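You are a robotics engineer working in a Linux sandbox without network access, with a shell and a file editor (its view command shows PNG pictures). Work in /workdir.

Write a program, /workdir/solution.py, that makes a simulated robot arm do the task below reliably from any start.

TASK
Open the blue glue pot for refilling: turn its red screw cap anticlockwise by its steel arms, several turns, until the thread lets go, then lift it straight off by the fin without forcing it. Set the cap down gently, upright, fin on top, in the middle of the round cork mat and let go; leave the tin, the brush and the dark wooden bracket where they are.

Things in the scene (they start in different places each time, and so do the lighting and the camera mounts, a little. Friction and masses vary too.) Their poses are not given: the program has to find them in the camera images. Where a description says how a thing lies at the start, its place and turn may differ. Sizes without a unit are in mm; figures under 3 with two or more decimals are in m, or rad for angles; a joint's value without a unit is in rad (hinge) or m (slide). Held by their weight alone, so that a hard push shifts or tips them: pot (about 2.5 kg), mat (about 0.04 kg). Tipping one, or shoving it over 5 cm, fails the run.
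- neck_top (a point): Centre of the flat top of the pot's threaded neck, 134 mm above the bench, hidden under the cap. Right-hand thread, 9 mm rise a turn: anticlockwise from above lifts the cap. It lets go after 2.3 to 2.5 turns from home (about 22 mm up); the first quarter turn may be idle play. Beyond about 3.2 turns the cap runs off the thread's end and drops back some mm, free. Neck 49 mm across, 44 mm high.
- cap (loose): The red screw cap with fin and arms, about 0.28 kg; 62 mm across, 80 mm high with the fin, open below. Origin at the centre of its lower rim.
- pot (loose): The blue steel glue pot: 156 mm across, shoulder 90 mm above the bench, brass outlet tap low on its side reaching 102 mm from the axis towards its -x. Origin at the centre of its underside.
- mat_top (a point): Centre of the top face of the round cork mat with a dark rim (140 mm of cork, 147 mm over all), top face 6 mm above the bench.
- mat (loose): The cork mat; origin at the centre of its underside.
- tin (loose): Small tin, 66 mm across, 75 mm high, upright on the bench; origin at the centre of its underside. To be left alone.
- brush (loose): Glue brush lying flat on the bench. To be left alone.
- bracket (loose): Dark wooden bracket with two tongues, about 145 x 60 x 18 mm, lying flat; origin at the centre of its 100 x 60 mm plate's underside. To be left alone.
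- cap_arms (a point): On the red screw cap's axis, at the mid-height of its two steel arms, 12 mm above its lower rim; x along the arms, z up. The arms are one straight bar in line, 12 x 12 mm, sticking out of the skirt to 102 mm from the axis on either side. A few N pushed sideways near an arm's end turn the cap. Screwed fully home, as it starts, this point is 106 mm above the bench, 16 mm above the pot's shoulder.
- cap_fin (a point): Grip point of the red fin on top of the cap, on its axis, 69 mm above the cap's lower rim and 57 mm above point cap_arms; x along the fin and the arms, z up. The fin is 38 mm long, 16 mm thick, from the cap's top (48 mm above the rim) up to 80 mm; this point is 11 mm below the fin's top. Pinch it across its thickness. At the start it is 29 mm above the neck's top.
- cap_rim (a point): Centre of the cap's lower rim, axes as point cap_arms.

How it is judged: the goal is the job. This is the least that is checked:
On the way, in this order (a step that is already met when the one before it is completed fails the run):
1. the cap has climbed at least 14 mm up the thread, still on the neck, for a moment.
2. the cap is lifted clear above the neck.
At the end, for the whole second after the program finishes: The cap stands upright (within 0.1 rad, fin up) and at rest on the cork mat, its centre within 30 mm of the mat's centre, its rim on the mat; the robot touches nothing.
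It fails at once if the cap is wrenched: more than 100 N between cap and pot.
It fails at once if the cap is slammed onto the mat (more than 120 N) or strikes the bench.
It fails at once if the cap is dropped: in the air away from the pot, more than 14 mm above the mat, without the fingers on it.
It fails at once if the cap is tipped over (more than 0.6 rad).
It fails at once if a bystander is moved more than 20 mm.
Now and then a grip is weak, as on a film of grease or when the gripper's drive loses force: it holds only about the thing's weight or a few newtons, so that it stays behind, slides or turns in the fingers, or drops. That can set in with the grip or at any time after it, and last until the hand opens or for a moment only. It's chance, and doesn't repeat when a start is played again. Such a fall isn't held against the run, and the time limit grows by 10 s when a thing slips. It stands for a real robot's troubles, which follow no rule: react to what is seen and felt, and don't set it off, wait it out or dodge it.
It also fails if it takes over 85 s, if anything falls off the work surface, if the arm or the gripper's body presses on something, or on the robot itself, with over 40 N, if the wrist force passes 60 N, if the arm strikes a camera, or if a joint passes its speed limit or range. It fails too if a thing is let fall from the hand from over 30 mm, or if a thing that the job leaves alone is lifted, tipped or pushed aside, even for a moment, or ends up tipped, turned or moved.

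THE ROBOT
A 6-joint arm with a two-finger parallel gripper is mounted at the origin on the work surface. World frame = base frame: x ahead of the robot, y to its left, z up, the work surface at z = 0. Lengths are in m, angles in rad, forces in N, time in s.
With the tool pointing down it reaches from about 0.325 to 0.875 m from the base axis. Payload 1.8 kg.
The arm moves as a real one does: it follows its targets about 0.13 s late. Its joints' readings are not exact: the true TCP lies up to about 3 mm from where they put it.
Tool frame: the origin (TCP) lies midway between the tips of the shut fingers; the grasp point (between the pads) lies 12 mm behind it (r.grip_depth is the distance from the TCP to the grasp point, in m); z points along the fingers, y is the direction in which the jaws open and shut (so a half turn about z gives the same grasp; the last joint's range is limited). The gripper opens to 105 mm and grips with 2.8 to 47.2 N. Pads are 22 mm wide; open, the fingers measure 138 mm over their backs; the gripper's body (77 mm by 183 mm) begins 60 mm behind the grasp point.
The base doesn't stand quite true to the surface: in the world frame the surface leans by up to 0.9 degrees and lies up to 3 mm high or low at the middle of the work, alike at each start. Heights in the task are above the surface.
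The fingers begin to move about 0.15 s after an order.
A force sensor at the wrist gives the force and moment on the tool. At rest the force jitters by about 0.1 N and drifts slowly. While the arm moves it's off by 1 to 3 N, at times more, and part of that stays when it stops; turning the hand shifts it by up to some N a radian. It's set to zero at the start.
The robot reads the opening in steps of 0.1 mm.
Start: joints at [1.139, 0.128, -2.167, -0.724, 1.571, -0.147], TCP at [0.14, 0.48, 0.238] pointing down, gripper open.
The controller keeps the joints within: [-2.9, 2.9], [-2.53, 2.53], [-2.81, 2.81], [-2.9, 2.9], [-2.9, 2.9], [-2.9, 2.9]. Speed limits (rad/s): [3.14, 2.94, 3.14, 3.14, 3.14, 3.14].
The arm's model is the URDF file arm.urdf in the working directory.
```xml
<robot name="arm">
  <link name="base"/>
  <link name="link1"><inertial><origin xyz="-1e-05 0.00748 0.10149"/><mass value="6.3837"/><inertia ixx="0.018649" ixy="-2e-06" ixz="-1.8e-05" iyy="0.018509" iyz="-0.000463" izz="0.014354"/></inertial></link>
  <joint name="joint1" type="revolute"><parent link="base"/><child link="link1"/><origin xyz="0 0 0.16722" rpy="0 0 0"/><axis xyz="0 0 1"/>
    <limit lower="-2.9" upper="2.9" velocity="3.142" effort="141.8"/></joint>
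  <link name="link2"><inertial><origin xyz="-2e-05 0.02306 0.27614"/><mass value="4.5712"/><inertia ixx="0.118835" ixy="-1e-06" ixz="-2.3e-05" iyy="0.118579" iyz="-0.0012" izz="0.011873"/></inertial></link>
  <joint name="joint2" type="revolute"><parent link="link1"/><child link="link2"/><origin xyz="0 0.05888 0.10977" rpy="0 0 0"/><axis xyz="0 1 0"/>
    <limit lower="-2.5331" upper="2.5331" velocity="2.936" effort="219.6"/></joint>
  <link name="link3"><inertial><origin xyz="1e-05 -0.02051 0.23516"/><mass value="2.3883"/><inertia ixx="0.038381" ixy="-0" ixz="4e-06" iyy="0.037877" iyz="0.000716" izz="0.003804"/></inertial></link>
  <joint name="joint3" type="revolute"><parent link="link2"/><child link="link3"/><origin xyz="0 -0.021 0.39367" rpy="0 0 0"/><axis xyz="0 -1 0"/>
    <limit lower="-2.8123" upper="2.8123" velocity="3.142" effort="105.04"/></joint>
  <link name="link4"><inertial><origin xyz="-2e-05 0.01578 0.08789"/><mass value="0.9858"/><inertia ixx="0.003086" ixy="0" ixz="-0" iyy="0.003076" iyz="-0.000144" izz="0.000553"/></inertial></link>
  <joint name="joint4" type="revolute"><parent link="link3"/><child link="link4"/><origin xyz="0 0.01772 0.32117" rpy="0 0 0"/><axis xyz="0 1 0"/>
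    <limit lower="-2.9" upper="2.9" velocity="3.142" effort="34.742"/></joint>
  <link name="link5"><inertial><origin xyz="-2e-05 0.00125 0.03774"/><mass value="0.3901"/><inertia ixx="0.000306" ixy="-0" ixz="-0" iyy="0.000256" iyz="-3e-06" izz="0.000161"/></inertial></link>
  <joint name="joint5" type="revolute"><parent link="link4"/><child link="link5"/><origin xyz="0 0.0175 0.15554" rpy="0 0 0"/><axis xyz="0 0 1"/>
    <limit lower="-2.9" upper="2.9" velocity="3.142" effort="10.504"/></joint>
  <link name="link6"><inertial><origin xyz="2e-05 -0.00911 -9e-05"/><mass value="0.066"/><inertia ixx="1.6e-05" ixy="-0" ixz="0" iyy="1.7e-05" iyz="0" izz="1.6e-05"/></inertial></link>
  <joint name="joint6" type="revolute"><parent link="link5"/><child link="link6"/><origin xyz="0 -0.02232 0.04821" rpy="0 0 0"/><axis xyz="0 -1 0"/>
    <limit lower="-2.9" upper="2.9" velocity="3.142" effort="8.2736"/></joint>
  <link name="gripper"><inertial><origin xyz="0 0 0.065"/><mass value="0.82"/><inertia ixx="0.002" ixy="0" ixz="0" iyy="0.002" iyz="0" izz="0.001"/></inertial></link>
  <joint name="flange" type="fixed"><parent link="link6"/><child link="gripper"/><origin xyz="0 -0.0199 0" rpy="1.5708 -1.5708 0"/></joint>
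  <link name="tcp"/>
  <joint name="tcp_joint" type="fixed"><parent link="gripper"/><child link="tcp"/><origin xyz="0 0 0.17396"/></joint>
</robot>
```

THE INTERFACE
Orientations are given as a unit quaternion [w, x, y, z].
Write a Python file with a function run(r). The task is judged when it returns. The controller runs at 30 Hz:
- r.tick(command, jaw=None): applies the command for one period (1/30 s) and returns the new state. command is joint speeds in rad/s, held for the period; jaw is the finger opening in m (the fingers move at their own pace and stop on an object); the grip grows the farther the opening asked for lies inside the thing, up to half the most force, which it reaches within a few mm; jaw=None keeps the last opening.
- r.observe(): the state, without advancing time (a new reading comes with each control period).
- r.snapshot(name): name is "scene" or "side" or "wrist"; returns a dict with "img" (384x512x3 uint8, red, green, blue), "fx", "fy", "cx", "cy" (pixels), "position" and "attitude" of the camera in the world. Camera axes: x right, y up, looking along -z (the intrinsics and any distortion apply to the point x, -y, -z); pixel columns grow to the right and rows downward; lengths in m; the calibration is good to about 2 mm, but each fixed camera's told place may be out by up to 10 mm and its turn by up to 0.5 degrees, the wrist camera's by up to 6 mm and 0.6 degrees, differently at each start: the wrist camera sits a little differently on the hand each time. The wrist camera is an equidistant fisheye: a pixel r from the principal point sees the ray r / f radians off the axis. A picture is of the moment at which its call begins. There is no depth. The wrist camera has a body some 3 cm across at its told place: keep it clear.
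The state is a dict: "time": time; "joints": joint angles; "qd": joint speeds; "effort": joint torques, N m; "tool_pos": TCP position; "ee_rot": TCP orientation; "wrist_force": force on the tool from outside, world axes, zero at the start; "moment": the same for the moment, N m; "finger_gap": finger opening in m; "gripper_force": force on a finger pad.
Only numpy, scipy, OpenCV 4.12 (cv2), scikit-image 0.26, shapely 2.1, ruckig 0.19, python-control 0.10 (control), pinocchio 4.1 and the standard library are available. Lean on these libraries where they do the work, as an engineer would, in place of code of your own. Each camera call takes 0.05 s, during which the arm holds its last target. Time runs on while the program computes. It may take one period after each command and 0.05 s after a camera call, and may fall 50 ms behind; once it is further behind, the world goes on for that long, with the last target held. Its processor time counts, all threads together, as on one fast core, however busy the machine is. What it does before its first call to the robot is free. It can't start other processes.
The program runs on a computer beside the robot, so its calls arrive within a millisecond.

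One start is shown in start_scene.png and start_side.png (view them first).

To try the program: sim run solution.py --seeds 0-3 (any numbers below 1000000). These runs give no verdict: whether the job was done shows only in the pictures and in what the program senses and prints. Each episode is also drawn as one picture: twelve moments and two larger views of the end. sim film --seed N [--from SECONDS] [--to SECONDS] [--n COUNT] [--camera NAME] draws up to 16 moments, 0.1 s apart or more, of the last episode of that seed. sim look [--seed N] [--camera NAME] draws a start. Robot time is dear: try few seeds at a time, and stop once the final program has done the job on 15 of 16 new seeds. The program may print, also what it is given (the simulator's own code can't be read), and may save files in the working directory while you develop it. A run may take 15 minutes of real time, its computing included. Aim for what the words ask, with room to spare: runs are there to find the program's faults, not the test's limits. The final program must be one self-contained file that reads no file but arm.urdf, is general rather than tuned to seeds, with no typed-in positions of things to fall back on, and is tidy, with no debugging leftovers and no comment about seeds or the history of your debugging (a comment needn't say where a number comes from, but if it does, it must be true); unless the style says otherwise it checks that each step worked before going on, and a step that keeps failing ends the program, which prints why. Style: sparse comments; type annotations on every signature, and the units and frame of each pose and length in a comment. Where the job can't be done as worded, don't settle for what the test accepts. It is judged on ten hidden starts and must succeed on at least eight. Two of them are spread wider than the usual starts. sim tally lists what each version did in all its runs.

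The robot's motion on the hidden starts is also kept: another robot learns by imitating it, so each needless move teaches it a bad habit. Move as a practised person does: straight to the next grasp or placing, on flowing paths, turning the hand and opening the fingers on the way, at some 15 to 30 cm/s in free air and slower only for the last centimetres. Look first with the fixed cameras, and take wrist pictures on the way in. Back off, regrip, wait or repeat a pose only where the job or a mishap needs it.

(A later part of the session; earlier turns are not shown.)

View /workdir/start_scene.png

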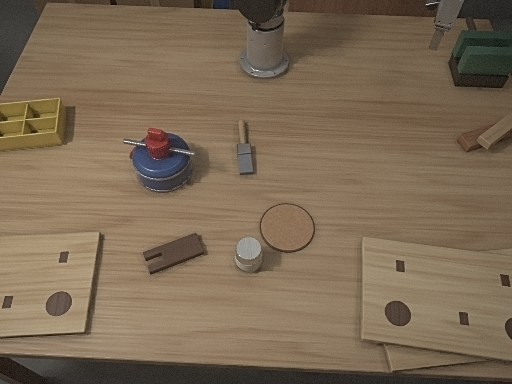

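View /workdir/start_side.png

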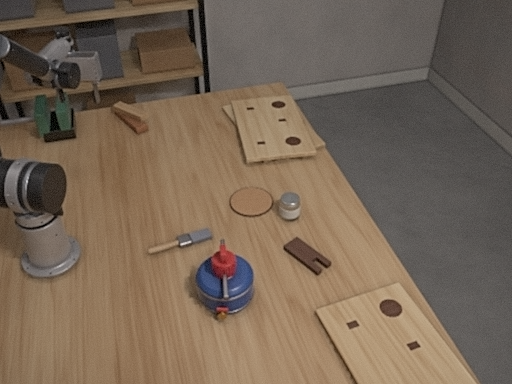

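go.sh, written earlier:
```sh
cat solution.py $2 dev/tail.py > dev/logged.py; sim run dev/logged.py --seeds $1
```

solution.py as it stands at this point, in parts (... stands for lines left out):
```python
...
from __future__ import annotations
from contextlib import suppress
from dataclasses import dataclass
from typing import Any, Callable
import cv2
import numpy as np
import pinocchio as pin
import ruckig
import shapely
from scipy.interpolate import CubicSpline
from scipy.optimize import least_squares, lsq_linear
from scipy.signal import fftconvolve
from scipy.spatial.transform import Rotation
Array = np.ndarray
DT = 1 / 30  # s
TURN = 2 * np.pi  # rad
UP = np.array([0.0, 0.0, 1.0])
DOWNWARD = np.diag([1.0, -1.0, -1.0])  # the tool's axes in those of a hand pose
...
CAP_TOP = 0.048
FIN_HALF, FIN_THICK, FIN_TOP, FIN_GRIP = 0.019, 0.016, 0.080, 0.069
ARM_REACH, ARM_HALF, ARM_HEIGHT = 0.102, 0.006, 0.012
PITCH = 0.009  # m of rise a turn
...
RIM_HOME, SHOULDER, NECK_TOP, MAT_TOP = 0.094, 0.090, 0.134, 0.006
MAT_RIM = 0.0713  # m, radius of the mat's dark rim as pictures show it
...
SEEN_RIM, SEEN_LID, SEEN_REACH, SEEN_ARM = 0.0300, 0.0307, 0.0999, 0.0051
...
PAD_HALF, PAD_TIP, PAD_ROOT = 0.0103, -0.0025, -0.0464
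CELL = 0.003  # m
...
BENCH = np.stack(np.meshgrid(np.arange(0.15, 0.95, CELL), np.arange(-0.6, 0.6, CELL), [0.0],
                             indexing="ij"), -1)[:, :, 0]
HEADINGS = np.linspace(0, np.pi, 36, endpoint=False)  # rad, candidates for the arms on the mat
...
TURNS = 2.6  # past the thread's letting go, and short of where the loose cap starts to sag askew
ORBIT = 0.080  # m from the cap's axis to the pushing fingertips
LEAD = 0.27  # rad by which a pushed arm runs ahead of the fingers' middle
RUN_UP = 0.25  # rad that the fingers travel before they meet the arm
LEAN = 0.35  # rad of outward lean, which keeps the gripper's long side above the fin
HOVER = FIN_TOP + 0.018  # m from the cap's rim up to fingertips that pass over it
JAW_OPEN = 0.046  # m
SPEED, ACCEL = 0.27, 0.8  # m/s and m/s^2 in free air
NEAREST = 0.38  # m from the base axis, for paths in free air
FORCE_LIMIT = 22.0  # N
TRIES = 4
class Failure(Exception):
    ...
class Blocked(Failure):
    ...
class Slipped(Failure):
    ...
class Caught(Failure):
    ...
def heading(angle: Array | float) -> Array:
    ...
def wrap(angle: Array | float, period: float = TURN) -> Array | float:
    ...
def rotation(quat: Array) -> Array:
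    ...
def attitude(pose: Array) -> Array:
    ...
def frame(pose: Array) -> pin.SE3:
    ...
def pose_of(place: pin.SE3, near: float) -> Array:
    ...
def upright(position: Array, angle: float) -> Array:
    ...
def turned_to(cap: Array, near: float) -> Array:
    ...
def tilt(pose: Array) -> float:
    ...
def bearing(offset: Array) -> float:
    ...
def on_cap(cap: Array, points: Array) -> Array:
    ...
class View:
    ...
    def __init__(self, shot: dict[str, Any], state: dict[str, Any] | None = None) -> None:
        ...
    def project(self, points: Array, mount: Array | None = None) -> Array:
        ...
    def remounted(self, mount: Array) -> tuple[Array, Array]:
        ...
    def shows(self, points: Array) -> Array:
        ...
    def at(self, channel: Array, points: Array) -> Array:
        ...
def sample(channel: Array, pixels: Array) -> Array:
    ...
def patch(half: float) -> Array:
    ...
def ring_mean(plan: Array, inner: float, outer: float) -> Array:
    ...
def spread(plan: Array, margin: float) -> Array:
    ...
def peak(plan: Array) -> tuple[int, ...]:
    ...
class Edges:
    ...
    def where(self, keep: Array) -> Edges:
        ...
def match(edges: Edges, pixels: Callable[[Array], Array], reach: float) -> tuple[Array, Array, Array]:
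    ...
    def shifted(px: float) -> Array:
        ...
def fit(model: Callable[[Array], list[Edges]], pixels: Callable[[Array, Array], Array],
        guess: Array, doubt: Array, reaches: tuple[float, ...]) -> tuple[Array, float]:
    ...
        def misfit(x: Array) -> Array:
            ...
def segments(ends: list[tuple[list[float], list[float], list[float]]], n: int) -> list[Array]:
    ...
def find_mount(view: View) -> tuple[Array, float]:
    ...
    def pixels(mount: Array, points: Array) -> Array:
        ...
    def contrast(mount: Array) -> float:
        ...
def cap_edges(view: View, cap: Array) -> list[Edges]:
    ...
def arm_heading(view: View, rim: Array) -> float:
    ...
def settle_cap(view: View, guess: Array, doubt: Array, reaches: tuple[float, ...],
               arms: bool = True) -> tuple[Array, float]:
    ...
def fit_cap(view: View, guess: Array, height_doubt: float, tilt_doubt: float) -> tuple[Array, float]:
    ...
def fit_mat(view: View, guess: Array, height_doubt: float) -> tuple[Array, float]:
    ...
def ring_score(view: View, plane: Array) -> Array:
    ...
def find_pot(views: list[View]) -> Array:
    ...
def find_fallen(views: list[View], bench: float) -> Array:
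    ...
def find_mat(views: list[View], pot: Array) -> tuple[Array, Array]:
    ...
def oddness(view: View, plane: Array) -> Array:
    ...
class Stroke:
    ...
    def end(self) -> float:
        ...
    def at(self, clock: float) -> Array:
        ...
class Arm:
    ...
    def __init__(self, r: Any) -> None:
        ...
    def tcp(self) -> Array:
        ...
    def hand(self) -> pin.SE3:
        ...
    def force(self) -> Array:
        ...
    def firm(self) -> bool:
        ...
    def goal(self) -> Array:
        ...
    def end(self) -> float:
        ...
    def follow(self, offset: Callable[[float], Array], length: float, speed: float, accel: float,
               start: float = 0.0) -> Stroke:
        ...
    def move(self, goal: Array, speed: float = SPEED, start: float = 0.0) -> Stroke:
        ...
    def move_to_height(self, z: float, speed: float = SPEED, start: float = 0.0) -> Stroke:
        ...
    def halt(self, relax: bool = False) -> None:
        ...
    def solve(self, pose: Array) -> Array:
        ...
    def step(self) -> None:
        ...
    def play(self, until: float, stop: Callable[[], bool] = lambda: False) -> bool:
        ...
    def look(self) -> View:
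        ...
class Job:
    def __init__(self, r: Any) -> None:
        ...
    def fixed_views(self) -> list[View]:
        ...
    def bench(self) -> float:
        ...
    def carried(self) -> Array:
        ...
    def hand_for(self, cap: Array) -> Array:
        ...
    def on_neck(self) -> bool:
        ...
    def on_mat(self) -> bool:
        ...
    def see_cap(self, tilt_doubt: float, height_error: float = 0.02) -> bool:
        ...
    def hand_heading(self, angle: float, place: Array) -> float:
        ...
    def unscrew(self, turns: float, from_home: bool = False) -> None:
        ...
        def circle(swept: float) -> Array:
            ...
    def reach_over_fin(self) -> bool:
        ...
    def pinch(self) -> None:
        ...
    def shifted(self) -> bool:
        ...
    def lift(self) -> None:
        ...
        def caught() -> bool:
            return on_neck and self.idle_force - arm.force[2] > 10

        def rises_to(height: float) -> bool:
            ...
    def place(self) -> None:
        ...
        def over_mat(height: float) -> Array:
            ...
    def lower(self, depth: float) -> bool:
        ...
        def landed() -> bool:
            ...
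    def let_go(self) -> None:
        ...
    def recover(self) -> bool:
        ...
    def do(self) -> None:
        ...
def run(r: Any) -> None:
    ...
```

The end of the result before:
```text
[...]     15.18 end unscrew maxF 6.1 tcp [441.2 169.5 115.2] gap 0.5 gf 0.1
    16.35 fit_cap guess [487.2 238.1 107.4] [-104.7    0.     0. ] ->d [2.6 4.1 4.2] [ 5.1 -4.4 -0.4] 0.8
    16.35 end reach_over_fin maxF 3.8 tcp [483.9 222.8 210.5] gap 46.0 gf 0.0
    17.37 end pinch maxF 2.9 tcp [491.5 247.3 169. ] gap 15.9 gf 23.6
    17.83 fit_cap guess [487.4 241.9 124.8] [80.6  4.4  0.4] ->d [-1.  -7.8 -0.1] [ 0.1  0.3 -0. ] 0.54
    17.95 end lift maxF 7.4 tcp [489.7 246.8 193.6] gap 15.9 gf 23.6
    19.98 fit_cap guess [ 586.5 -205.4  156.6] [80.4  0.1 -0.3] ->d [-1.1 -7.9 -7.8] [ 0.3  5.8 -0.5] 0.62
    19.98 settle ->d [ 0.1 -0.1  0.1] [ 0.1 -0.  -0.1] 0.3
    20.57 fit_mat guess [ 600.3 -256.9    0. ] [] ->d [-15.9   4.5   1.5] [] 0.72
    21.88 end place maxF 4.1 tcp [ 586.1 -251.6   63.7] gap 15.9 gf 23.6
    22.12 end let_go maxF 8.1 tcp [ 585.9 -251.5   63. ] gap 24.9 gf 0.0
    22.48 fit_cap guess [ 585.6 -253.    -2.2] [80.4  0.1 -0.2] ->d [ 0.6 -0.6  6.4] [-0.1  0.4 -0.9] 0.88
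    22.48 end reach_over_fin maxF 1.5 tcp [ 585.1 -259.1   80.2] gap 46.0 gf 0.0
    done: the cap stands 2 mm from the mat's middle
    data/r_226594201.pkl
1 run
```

```bash
cd /workdir; sed -i 's/arm.force\[2\] > 10$/arm.force[2] > 9/' solution.py; sh dev/go.sh 100-109 > out.txt; grep -v -e drawn -e 'end let_go' -e 'end pinch' -e 'end reach' out.txt | sed 's/guess//; s/peaks.*limit)://' | cut -c1-150
```

```text
seed 100: ran (19.62 s, 0.12 s of it while the program computed)
   {'wrist_N': 20.75, 'joint_speed': 0.59}
  printed:
    3.27 fit_cap  [ 534.5 -264.5   94. ] [189.8  -0.   -0. ] ->d [ 5.3  5.8 -3.1] [ 3.  0. -0.] 0.85
    3.68 settle ->d [ 0.4  0.8 -2.2] [-0.9  0.  -0. ] 0.92
    11.33 end unscrew maxF 5.0 tcp [ 609.7 -225.1  111.1] gap 0.5 gf 0.1
    12.77 fit_cap  [ 540.2 -257.8  112.1] [1128.    0.    0.] ->d [-0.2  0.7 -0.3] [ 1.8 -0.1 -0.5] 0.87
    14.32 fit_cap  [ 537.5 -255.9  126.3] [49.8  0.   0.5] ->d [-1.   0.2  1.8] [-0.5  1.1  0.7] 0.78
    14.43 end lift maxF 8.7 tcp [ 539.3 -257.1  196.5] gap 15.9 gf 23.6
    16.03 fit_cap  [474.5  72.5 153.7] [49.5 -0.   0. ] ->d [-1.1 -0.  -1.7] [0.  0.5 0.3] 0.75
    16.62 fit_mat  [461.2 131.3   0.7] [] ->d [-7.3 -1.9 -2.6] [] 0.67
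    17.53 end place maxF 12.5 tcp [456.1 129.7  61.4] gap 15.9 gf 23.6
    18.17 fit_cap  [456.6 129.8   1.6] [49.7 -0.3 -0.3] ->d [-0.3 -0.4 -0.7] [ 0.   0.5 -0.9] 0.82
    done: the cap stands 2 mm from the mat's middle
    data/r_226662038.pkl
seed 101: ran (19.72 s, 0.07 s of it while the program computed)
   {'wrist_N': 12.09, 'joint_speed': 0.56}
  printed:
    1.76 fit_cap  [556.9 267.2  94. ] [218.  -0.  -0.] ->d [-2.9 12.2 -6.9] [-1.5 -0.   0. ] 0.86
    2.17 settle ->d [0.3 0.2 1.6] [-0. -0.  0.] 0.84
    9.86 end unscrew maxF 3.9 tcp [605.8 340.4 114.1] gap 0.5 gf 0.2
    11.03 fit_cap  [554.4 279.7 112.2] [1152.4    0.     0. ] ->d [-0.1  0.1 -0.9] [ 6.3  1.2 -0.5] 0.9
    12.94 end lift maxF 1.8 tcp [554.5 279.7 173.5] gap 16.0 gf 5.5
    the grip gave way in the lift; taking it afresh
    13.21 fit_cap  [554.2 279.8 111.2] [78.7  0.   0. ] ->d [ 0.9 -0.1  0.1] [-0.3  1.  -1.3] 0.8
    13.21 end recover maxF 1.9 tcp [554.9 279.8 170.4] gap 30.6 gf 0.0
    14.19 fit_cap  [555.9 280.3 127. ] [78.4 -0.  -0. ] ->d [-0.4 -0.4  0.7] [-0.6  1.3  0.1] 0.84
    14.31 end lift maxF 4.5 tcp [556.1 280.4 194.7] gap 15.9 gf 23.5
    16.01 fit_cap  [475.2 -77.5 156. ] [78.3 -0.  -0.1] ->d [-0.2 -0.9 -0.9] [-0.4  0.4 -0.5] 0.59
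    16.59 fit_mat  [ 461.  -129.6    0.8] [] ->d [-10.    2.1   0.8] [] 0.69
    17.64 end place maxF 5.9 tcp [ 451.9 -128.5   60.3] gap 15.9 gf 23.6
    18.27 fit_cap  [ 452.1 -128.6    1.9] [78.3  0.  -0.2] ->d [ 0.6 -0.3  0.5] [-0.4  0.6 -1.4] 0.85
    done: the cap stands 2 mm from the mat's middle
    data/r_226662743.pkl
seed 102: ran (18.07 s, 0.11 s of it while the program computed)
   {'wrist_N': 12.64, 'joint_speed': 0.45}
  printed:
    2.02 fit_cap  [408.  168.9  94. ] [285.4   0.    0. ] ->d [-1.7 19.8 -6.9] [-0.2 -0.   0. ] 0.8
    2.44 settle ->d [ 0.6 -1.2  1.6] [-0.3  0.  -0. ] 0.83
    10.12 end unscrew maxF 2.7 tcp [367.4 254.8 112.8] gap 0.5 gf 0.1
    11.43 fit_cap  [406.8 187.5 112.1] [1220.9    0.     0. ] ->d [-0.9  0.7 -2.6] [-0.5  0.2  0.7] 0.83
    12.94 fit_cap  [403.2 187.6 123.5] [-39.6   0.2  -0.3] ->d [-0.1  0.2  0.9] [-0.5  0.5  0.1] 0.74
    13.12 end lift maxF 11.0 tcp [405.4 188.1 197. ] gap 15.9 gf 23.6
    14.36 fit_cap  [526.9 -19.6 157.3] [-23.7  -0.6   0.2] ->d [-0.5 -0.1 -0.7] [-0.4  3.  -1.2] 0.8
    14.94 fit_mat  [552.3 -66.7   0.7] [] ->d [-0.6  0.3  0.2] [] 0.67
    15.99 end place maxF 7.0 tcp [553.1 -67.1  61.4] gap 15.9 gf 23.6
    16.62 fit_cap  [553.4 -67.1   1.6] [-20.   -0.2   0. ] ->d [-0.3  0.5 -0.4] [-0.1  0.3  0.3] 0.83
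    done: the cap stands 1 mm from the mat's middle
    data/r_226654359.pkl
seed 103: ran (17.65 s, 0.12 s of it while the program computed)
   {'wrist_N': 7.75, 'joint_speed': 0.35}
  printed:
    2.07 fit_cap  [538.5 119.8  94. ] [133.7  -0.   -0. ] ->d [ 2.2 -4.3 -8.9] [1.4 0.  0. ] 0.8
    2.48 settle ->d [-0.8  0.5  1.1] [-0.  0.  0.] 0.83
    10.17 end unscrew maxF 3.8 tcp [609.2  78.1 110.2] gap 0.5 gf 0.1
    11.13 fit_cap  [539.9 116.  109.7] [1071.    0.    0.] ->d [-0.5  1.3  2. ] [-0.6  0.9 -1.1] 0.81
    12.62 fit_cap  [536.3 117.1 124.9] [-9.6  0.4 -0.1] ->d [ 1.4 -0.1 -0. ] [-1.2  0.1 -0.6] 0.77
    12.73 end lift maxF 6.1 tcp [538.6 117.3 194.6] gap 15.9 gf 23.6
    14.0 fit_cap  [ 552.7 -128.9  155.1] [-9.3 -0.6 -0.1] ->d [ 1.4  0.4 -1.9] [ 0.3 -1.7  0.1] 0.51
    14.58 fit_mat  [ 553.7 -187.9   -1.7] [] ->d [-7.2 10.4  3.5] [] 0.67
    15.57 end place maxF 5.2 tcp [ 547.7 -178.3   62.9] gap 15.9 gf 23.6
    16.2 fit_cap  [ 547.9 -178.4    3.4] [-9.6 -0.2 -0.1] ->d [ 0.5  0.1 -1.5] [-0.4  1.2 -0.4] 0.82
    done: the cap stands 2 mm from the mat's middle
    data/r_226653178.pkl
seed 104: ran (19.29 s, 0.06 s of it while the program computed)
   {'wrist_N': 11.57, 'joint_speed': 0.48}
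  printed:
    2.81 fit_cap  [ 506.1 -109.3   94. ] [226.7  -0.   -0. ] ->d [ 1.8  4.8 -5.2] [-0.6 -0.   0. ] 0.86
    3.23 settle ->d [ 0.2 -1.1  0.8] [0.1 0.  0. ] 0.92
    10.88 end unscrew maxF 3.9 tcp [546.7 -37.2 113.6] gap 0.5 gf 0.1
    12.44 fit_cap  [ 508.1 -105.6  113. ] [1162.3    0.     0. ] ->d [ 0.1  1.  -1.2] [-3.9 -0.4  0.5] 0.82
    14.03 fit_cap  [ 504.6 -103.6  124.6] [-101.6    0.1   -0.5] ->d [-0.3 -0.8  0.7] [-0.4  1.1 -0.7] 0.77
    14.18 end lift maxF 8.8 tcp [ 507.2 -104.5  197.8] gap 15.9 gf 23.6
    15.57 fit_cap  [518.6 177.6 157.3] [-96.4   0.2   0.6] ->d [-0.1 -1.  -0. ] [-0.3  0.5 -0.1] 0.75
    16.16 fit_mat  [518.2 234.5   1.6] [] ->d [-13.6   3.1  -1.6] [] 0.69
    17.21 end place maxF 4.8 tcp [505.7 238.   60.5] gap 15.9 gf 23.6
    17.84 fit_cap  [505.9 238.1   0.2] [-95.    0.1   0.1] ->d [-0.  -0.7  0.3] [ 0.3  0.6 -0.9] 0.86
    done: the cap stands 1 mm from the mat's middle
    data/r_226693794.pkl
seed 105: ran (17.7 s)
   {'wrist_N': 10.34, 'joint_speed': 0.27}
  printed:
    1.48 fit_cap  [498.3 244.   94. ] [185.  -0.  -0.] ->d [ 3.5  8.6 -8.5] [2.4 0.  0. ] 0.82
    1.9 settle ->d [-0.1  0.6  0.6] [-0.1 -0.   0. ] 0.84
    9.58 end unscrew maxF 5.1 tcp [574.2 280.3 111.4] gap 0.5 gf 0.2
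    10.55 fit_cap  [501.6 253.2 109.6] [1123.3    0.     0. ] ->d [-1.2  0.6 -0.5] [ 1.2 -0.1  0.1] 0.81
    12.07 fit_cap  [498.3 252.6 123.6] [44.5  0.3  0.1] ->d [ 0.2 -0.2  3. ] [-0.4  2.  -1.1] 0.82
    12.18 end lift maxF 10.6 tcp [500.2 253.3 192.6] gap 15.9 gf 23.6
    13.92 fit_cap  [ 512.9 -120.9  154.9] [44.5 -0.2 -0.5] ->d [ 0.1 -0.3  3.2] [-0.4  2.5 -1.3] 0.89
    14.5 fit_mat  [ 514.4 -173.9   -1.8] [] ->d [7.1 6.8 3.2] [] 0.73
    15.62 end place maxF 5.0 tcp [ 522.6 -167.8   59.9] gap 15.9 gf 23.6
    16.25 fit_cap  [ 522.8 -167.8    0.7] [44.5 -0.1 -0.2] ->d [0.5 0.  1.3] [ 0.1 -0.1 -0.6] 0.87
    done: the cap stands 2 mm from the mat's middle
    data/r_226698905.pkl
seed 106: ran (17.62 s, 0.12 s of it while the program computed)
   {'wrist_N': 12.14, 'joint_speed': 0.27}
  printed:
    1.84 fit_cap  [549.  222.6  94. ] [159.  -0.  -0.] ->d [-2.1 14.2 -8.5] [1.9 0.  0. ] 0.87
    2.26 settle ->d [ 0.2 -0.3  0.6] [-0.1  0.   0. ] 0.81
    9.94 end unscrew maxF 3.8 tcp [626.1 230.5 112. ] gap 0.5 gf 0.1
    10.91 fit_cap  [547.1 236.4 109.5] [1096.8    0.     0. ] ->d [0.1 1.3 0.6] [-0.7  0.3 -0.3] 0.78
    12.39 fit_cap  [545.8 236.6 126.2] [16.   0.2 -0.1] ->d [0.1 0.3 1.3] [-0.6  1.4 -0.1] 0.76
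    12.47 end lift maxF 8.8 tcp [546.9 237.  192.1] gap 15.9 gf 23.6
    13.84 fit_cap  [542.8 -35.3 152.3] [16.3 -0.   0. ] ->d [0.1 0.3 0.4] [-0.4  1.1 -1. ] 0.75
    14.43 fit_mat  [540.4 -97.2  -1.9] [] ->d [-2.4  6.   3.7] [] 0.69
    15.54 end place maxF 6.4 tcp [539.4 -91.7  60.3] gap 15.9 gf 23.6
    16.18 fit_cap  [539.6 -91.7   1.5] [16.1 -0.2 -0.1] ->d [-0.   0.5  0.2] [-0.3  0.4  0.3] 0.76
    done: the cap stands 2 mm from the mat's middle
    data/r_226703062.pkl
seed 107: ran (19.37 s, 0.11 s of it while the program computed)
   {'wrist_N': 13.96, 'joint_speed': 0.5}
  printed:
    3.19 fit_cap  [ 436.7 -269.6   94. ] [79.4  0.   0. ] ->d [-3.6  7.9 -7.9] [ 0.9 -0.   0. ] 0.87
    3.61 settle ->d [0.6 0.5 1.8] [-0.5  0.   0. ] 0.82
    11.29 end unscrew maxF 4.1 tcp [ 441.4 -339.1  111.2] gap 0.5 gf 0.1
    12.32 fit_cap  [ 433.7 -261.1  111.3] [1015.8    0.     0. ] ->d [ 0.7 -0.9  0.1] [ 1.3  1.3 -0. ] 0.87
    13.81 fit_cap  [ 432.4 -260.3  125.9] [-62.9   0.3  -0.2] ->d [ 0.6 -0.2  1.4] [-0.5  1.1  0.2] 0.83
    13.93 end lift maxF 7.0 tcp [ 433.6 -261.3  194.4] gap 15.9 gf 23.6
    15.62 fit_cap  [463.6 102.1 155.1] [-62.9  -0.2   0.4] ->d [ 0.2 -0.6 -1.7] [-0.4 -1.  -0.5] 0.35
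    16.21 fit_mat  [468.2 155.6  -0.1] [] ->d [-18.4   7.6  -0.1] [] 0.67
    17.29 end place maxF 8.9 tcp [451.2 163.6  59.3] gap 15.9 gf 23.6
    17.93 fit_cap  [451.5 163.6  -0.2] [-62.9  -0.1   0.3] ->d [ 0.2 -0.6  0.6] [-0.3  0.7 -1.1] 0.89
    done: the cap stands 2 mm from the mat's middle
    data/r_226702137.pkl
seed 108: ran (18.53 s)
   {'wrist_N': 7.4, 'joint_speed': 0.46}
  printed:
    2.22 fit_cap  [635.5 156.9  94. ] [126.6  -0.   -0. ] ->d [-3.3 -6.9 -7.5] [1.6 0.  0. ] 0.85
    2.63 settle ->d [-0.1 -0.1  1.1] [-0.2  0.   0. ] 0.89
    10.32 end unscrew maxF 4.1 tcp [697.4 103.3 113.4] gap 0.5 gf 0.2
    11.32 fit_cap  [632.1 149.9 111. ] [1064.    0.    0.] ->d [1.  1.  0.7] [ 0.1  0.2 -0.3] 0.79
    12.77 fit_cap  [630.3 150.5 125.2] [-15.9   0.3  -0.1] ->d [-0.3  0.1  1.6] [-0.6  1.1 -0.2] 0.74
    12.88 end lift maxF 8.3 tcp [632.4 150.7 193.5] gap 15.9 gf 23.6
    14.82 fit_cap  [ 440.7 -228.5  155.2] [-15.5  -0.1  -0.1] ->d [-0.4  0.2  1.4] [-0.6  1.1 -0.8] 0.84
    15.4 fit_mat  [ 412.8 -278.3   -0.4] [] ->d [11.1  2.8  2. ] [] 0.69
    16.45 end place maxF 5.7 tcp [ 424.4 -276.2   59.9] gap 15.9 gf 23.6
    17.08 fit_cap  [ 424.5 -276.3    1.8] [-15.9  -0.1  -0.1] ->d [ 0.7 -1.   0.2] [-0.1  0.3 -1. ] 0.87
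    done: the cap stands 2 mm from the mat's middle
    data/r_226734701.pkl
seed 109: ran (18.84 s, 0.14 s of it while the program computed)
   {'wrist_N': 11.12, 'joint_speed': 0.3}
  printed:
    2.86 fit_cap  [ 582.9 -123.4   94. ] [119.6  -0.   -0. ] ->d [-1.4 -8.5 -6.9] [0.9 0.  0. ] 0.84
    3.27 settle ->d [-0.6  0.6  1.6] [-0.1  0.   0. ] 0.81
    10.96 end unscrew maxF 3.6 tcp [ 638.6 -185.9  113.6] gap 0.5 gf 0.2
    11.93 fit_cap  [ 580.8 -131.4  112.2] [1056.4    0.     0. ] ->d [ 1.   0.7 -0.2] [ 0.1  0.2 -0.2] 0.88
    13.44 fit_cap  [ 579.  -130.3  126.2] [-23.5   0.4  -0.1] ->d [-0.1  0.2  2.1] [-0.6  2.4 -0.6] 0.89
    13.56 end lift maxF 10.3 tcp [ 581.  -130.9  195.2] gap 15.9 gf 23.6
    15.03 fit_cap  [485.4 156.7 154.4] [-23.5   0.   -0. ] ->d [-0.5 -0.9  1.1] [ 0.1  1.1 -1.4] 0.67
    15.61 fit_mat  [465.9 210.9   0.8] [] ->d [-10.6 -10.8  -0.1] [] 0.69
    16.76 end place maxF 6.1 tcp [456.5 200.5  58.6] gap 15.9 gf 23.6
    17.39 fit_cap  [456.7 200.6  -0.4] [-23.5  -0.2   0.2] ->d [-0.7 -0.2  0.3] [ 0.1  0.9 -0.6] 0.92
    done: the cap stands 1 mm from the mat's middle
    data/r_226740917.pkl
10 run
```

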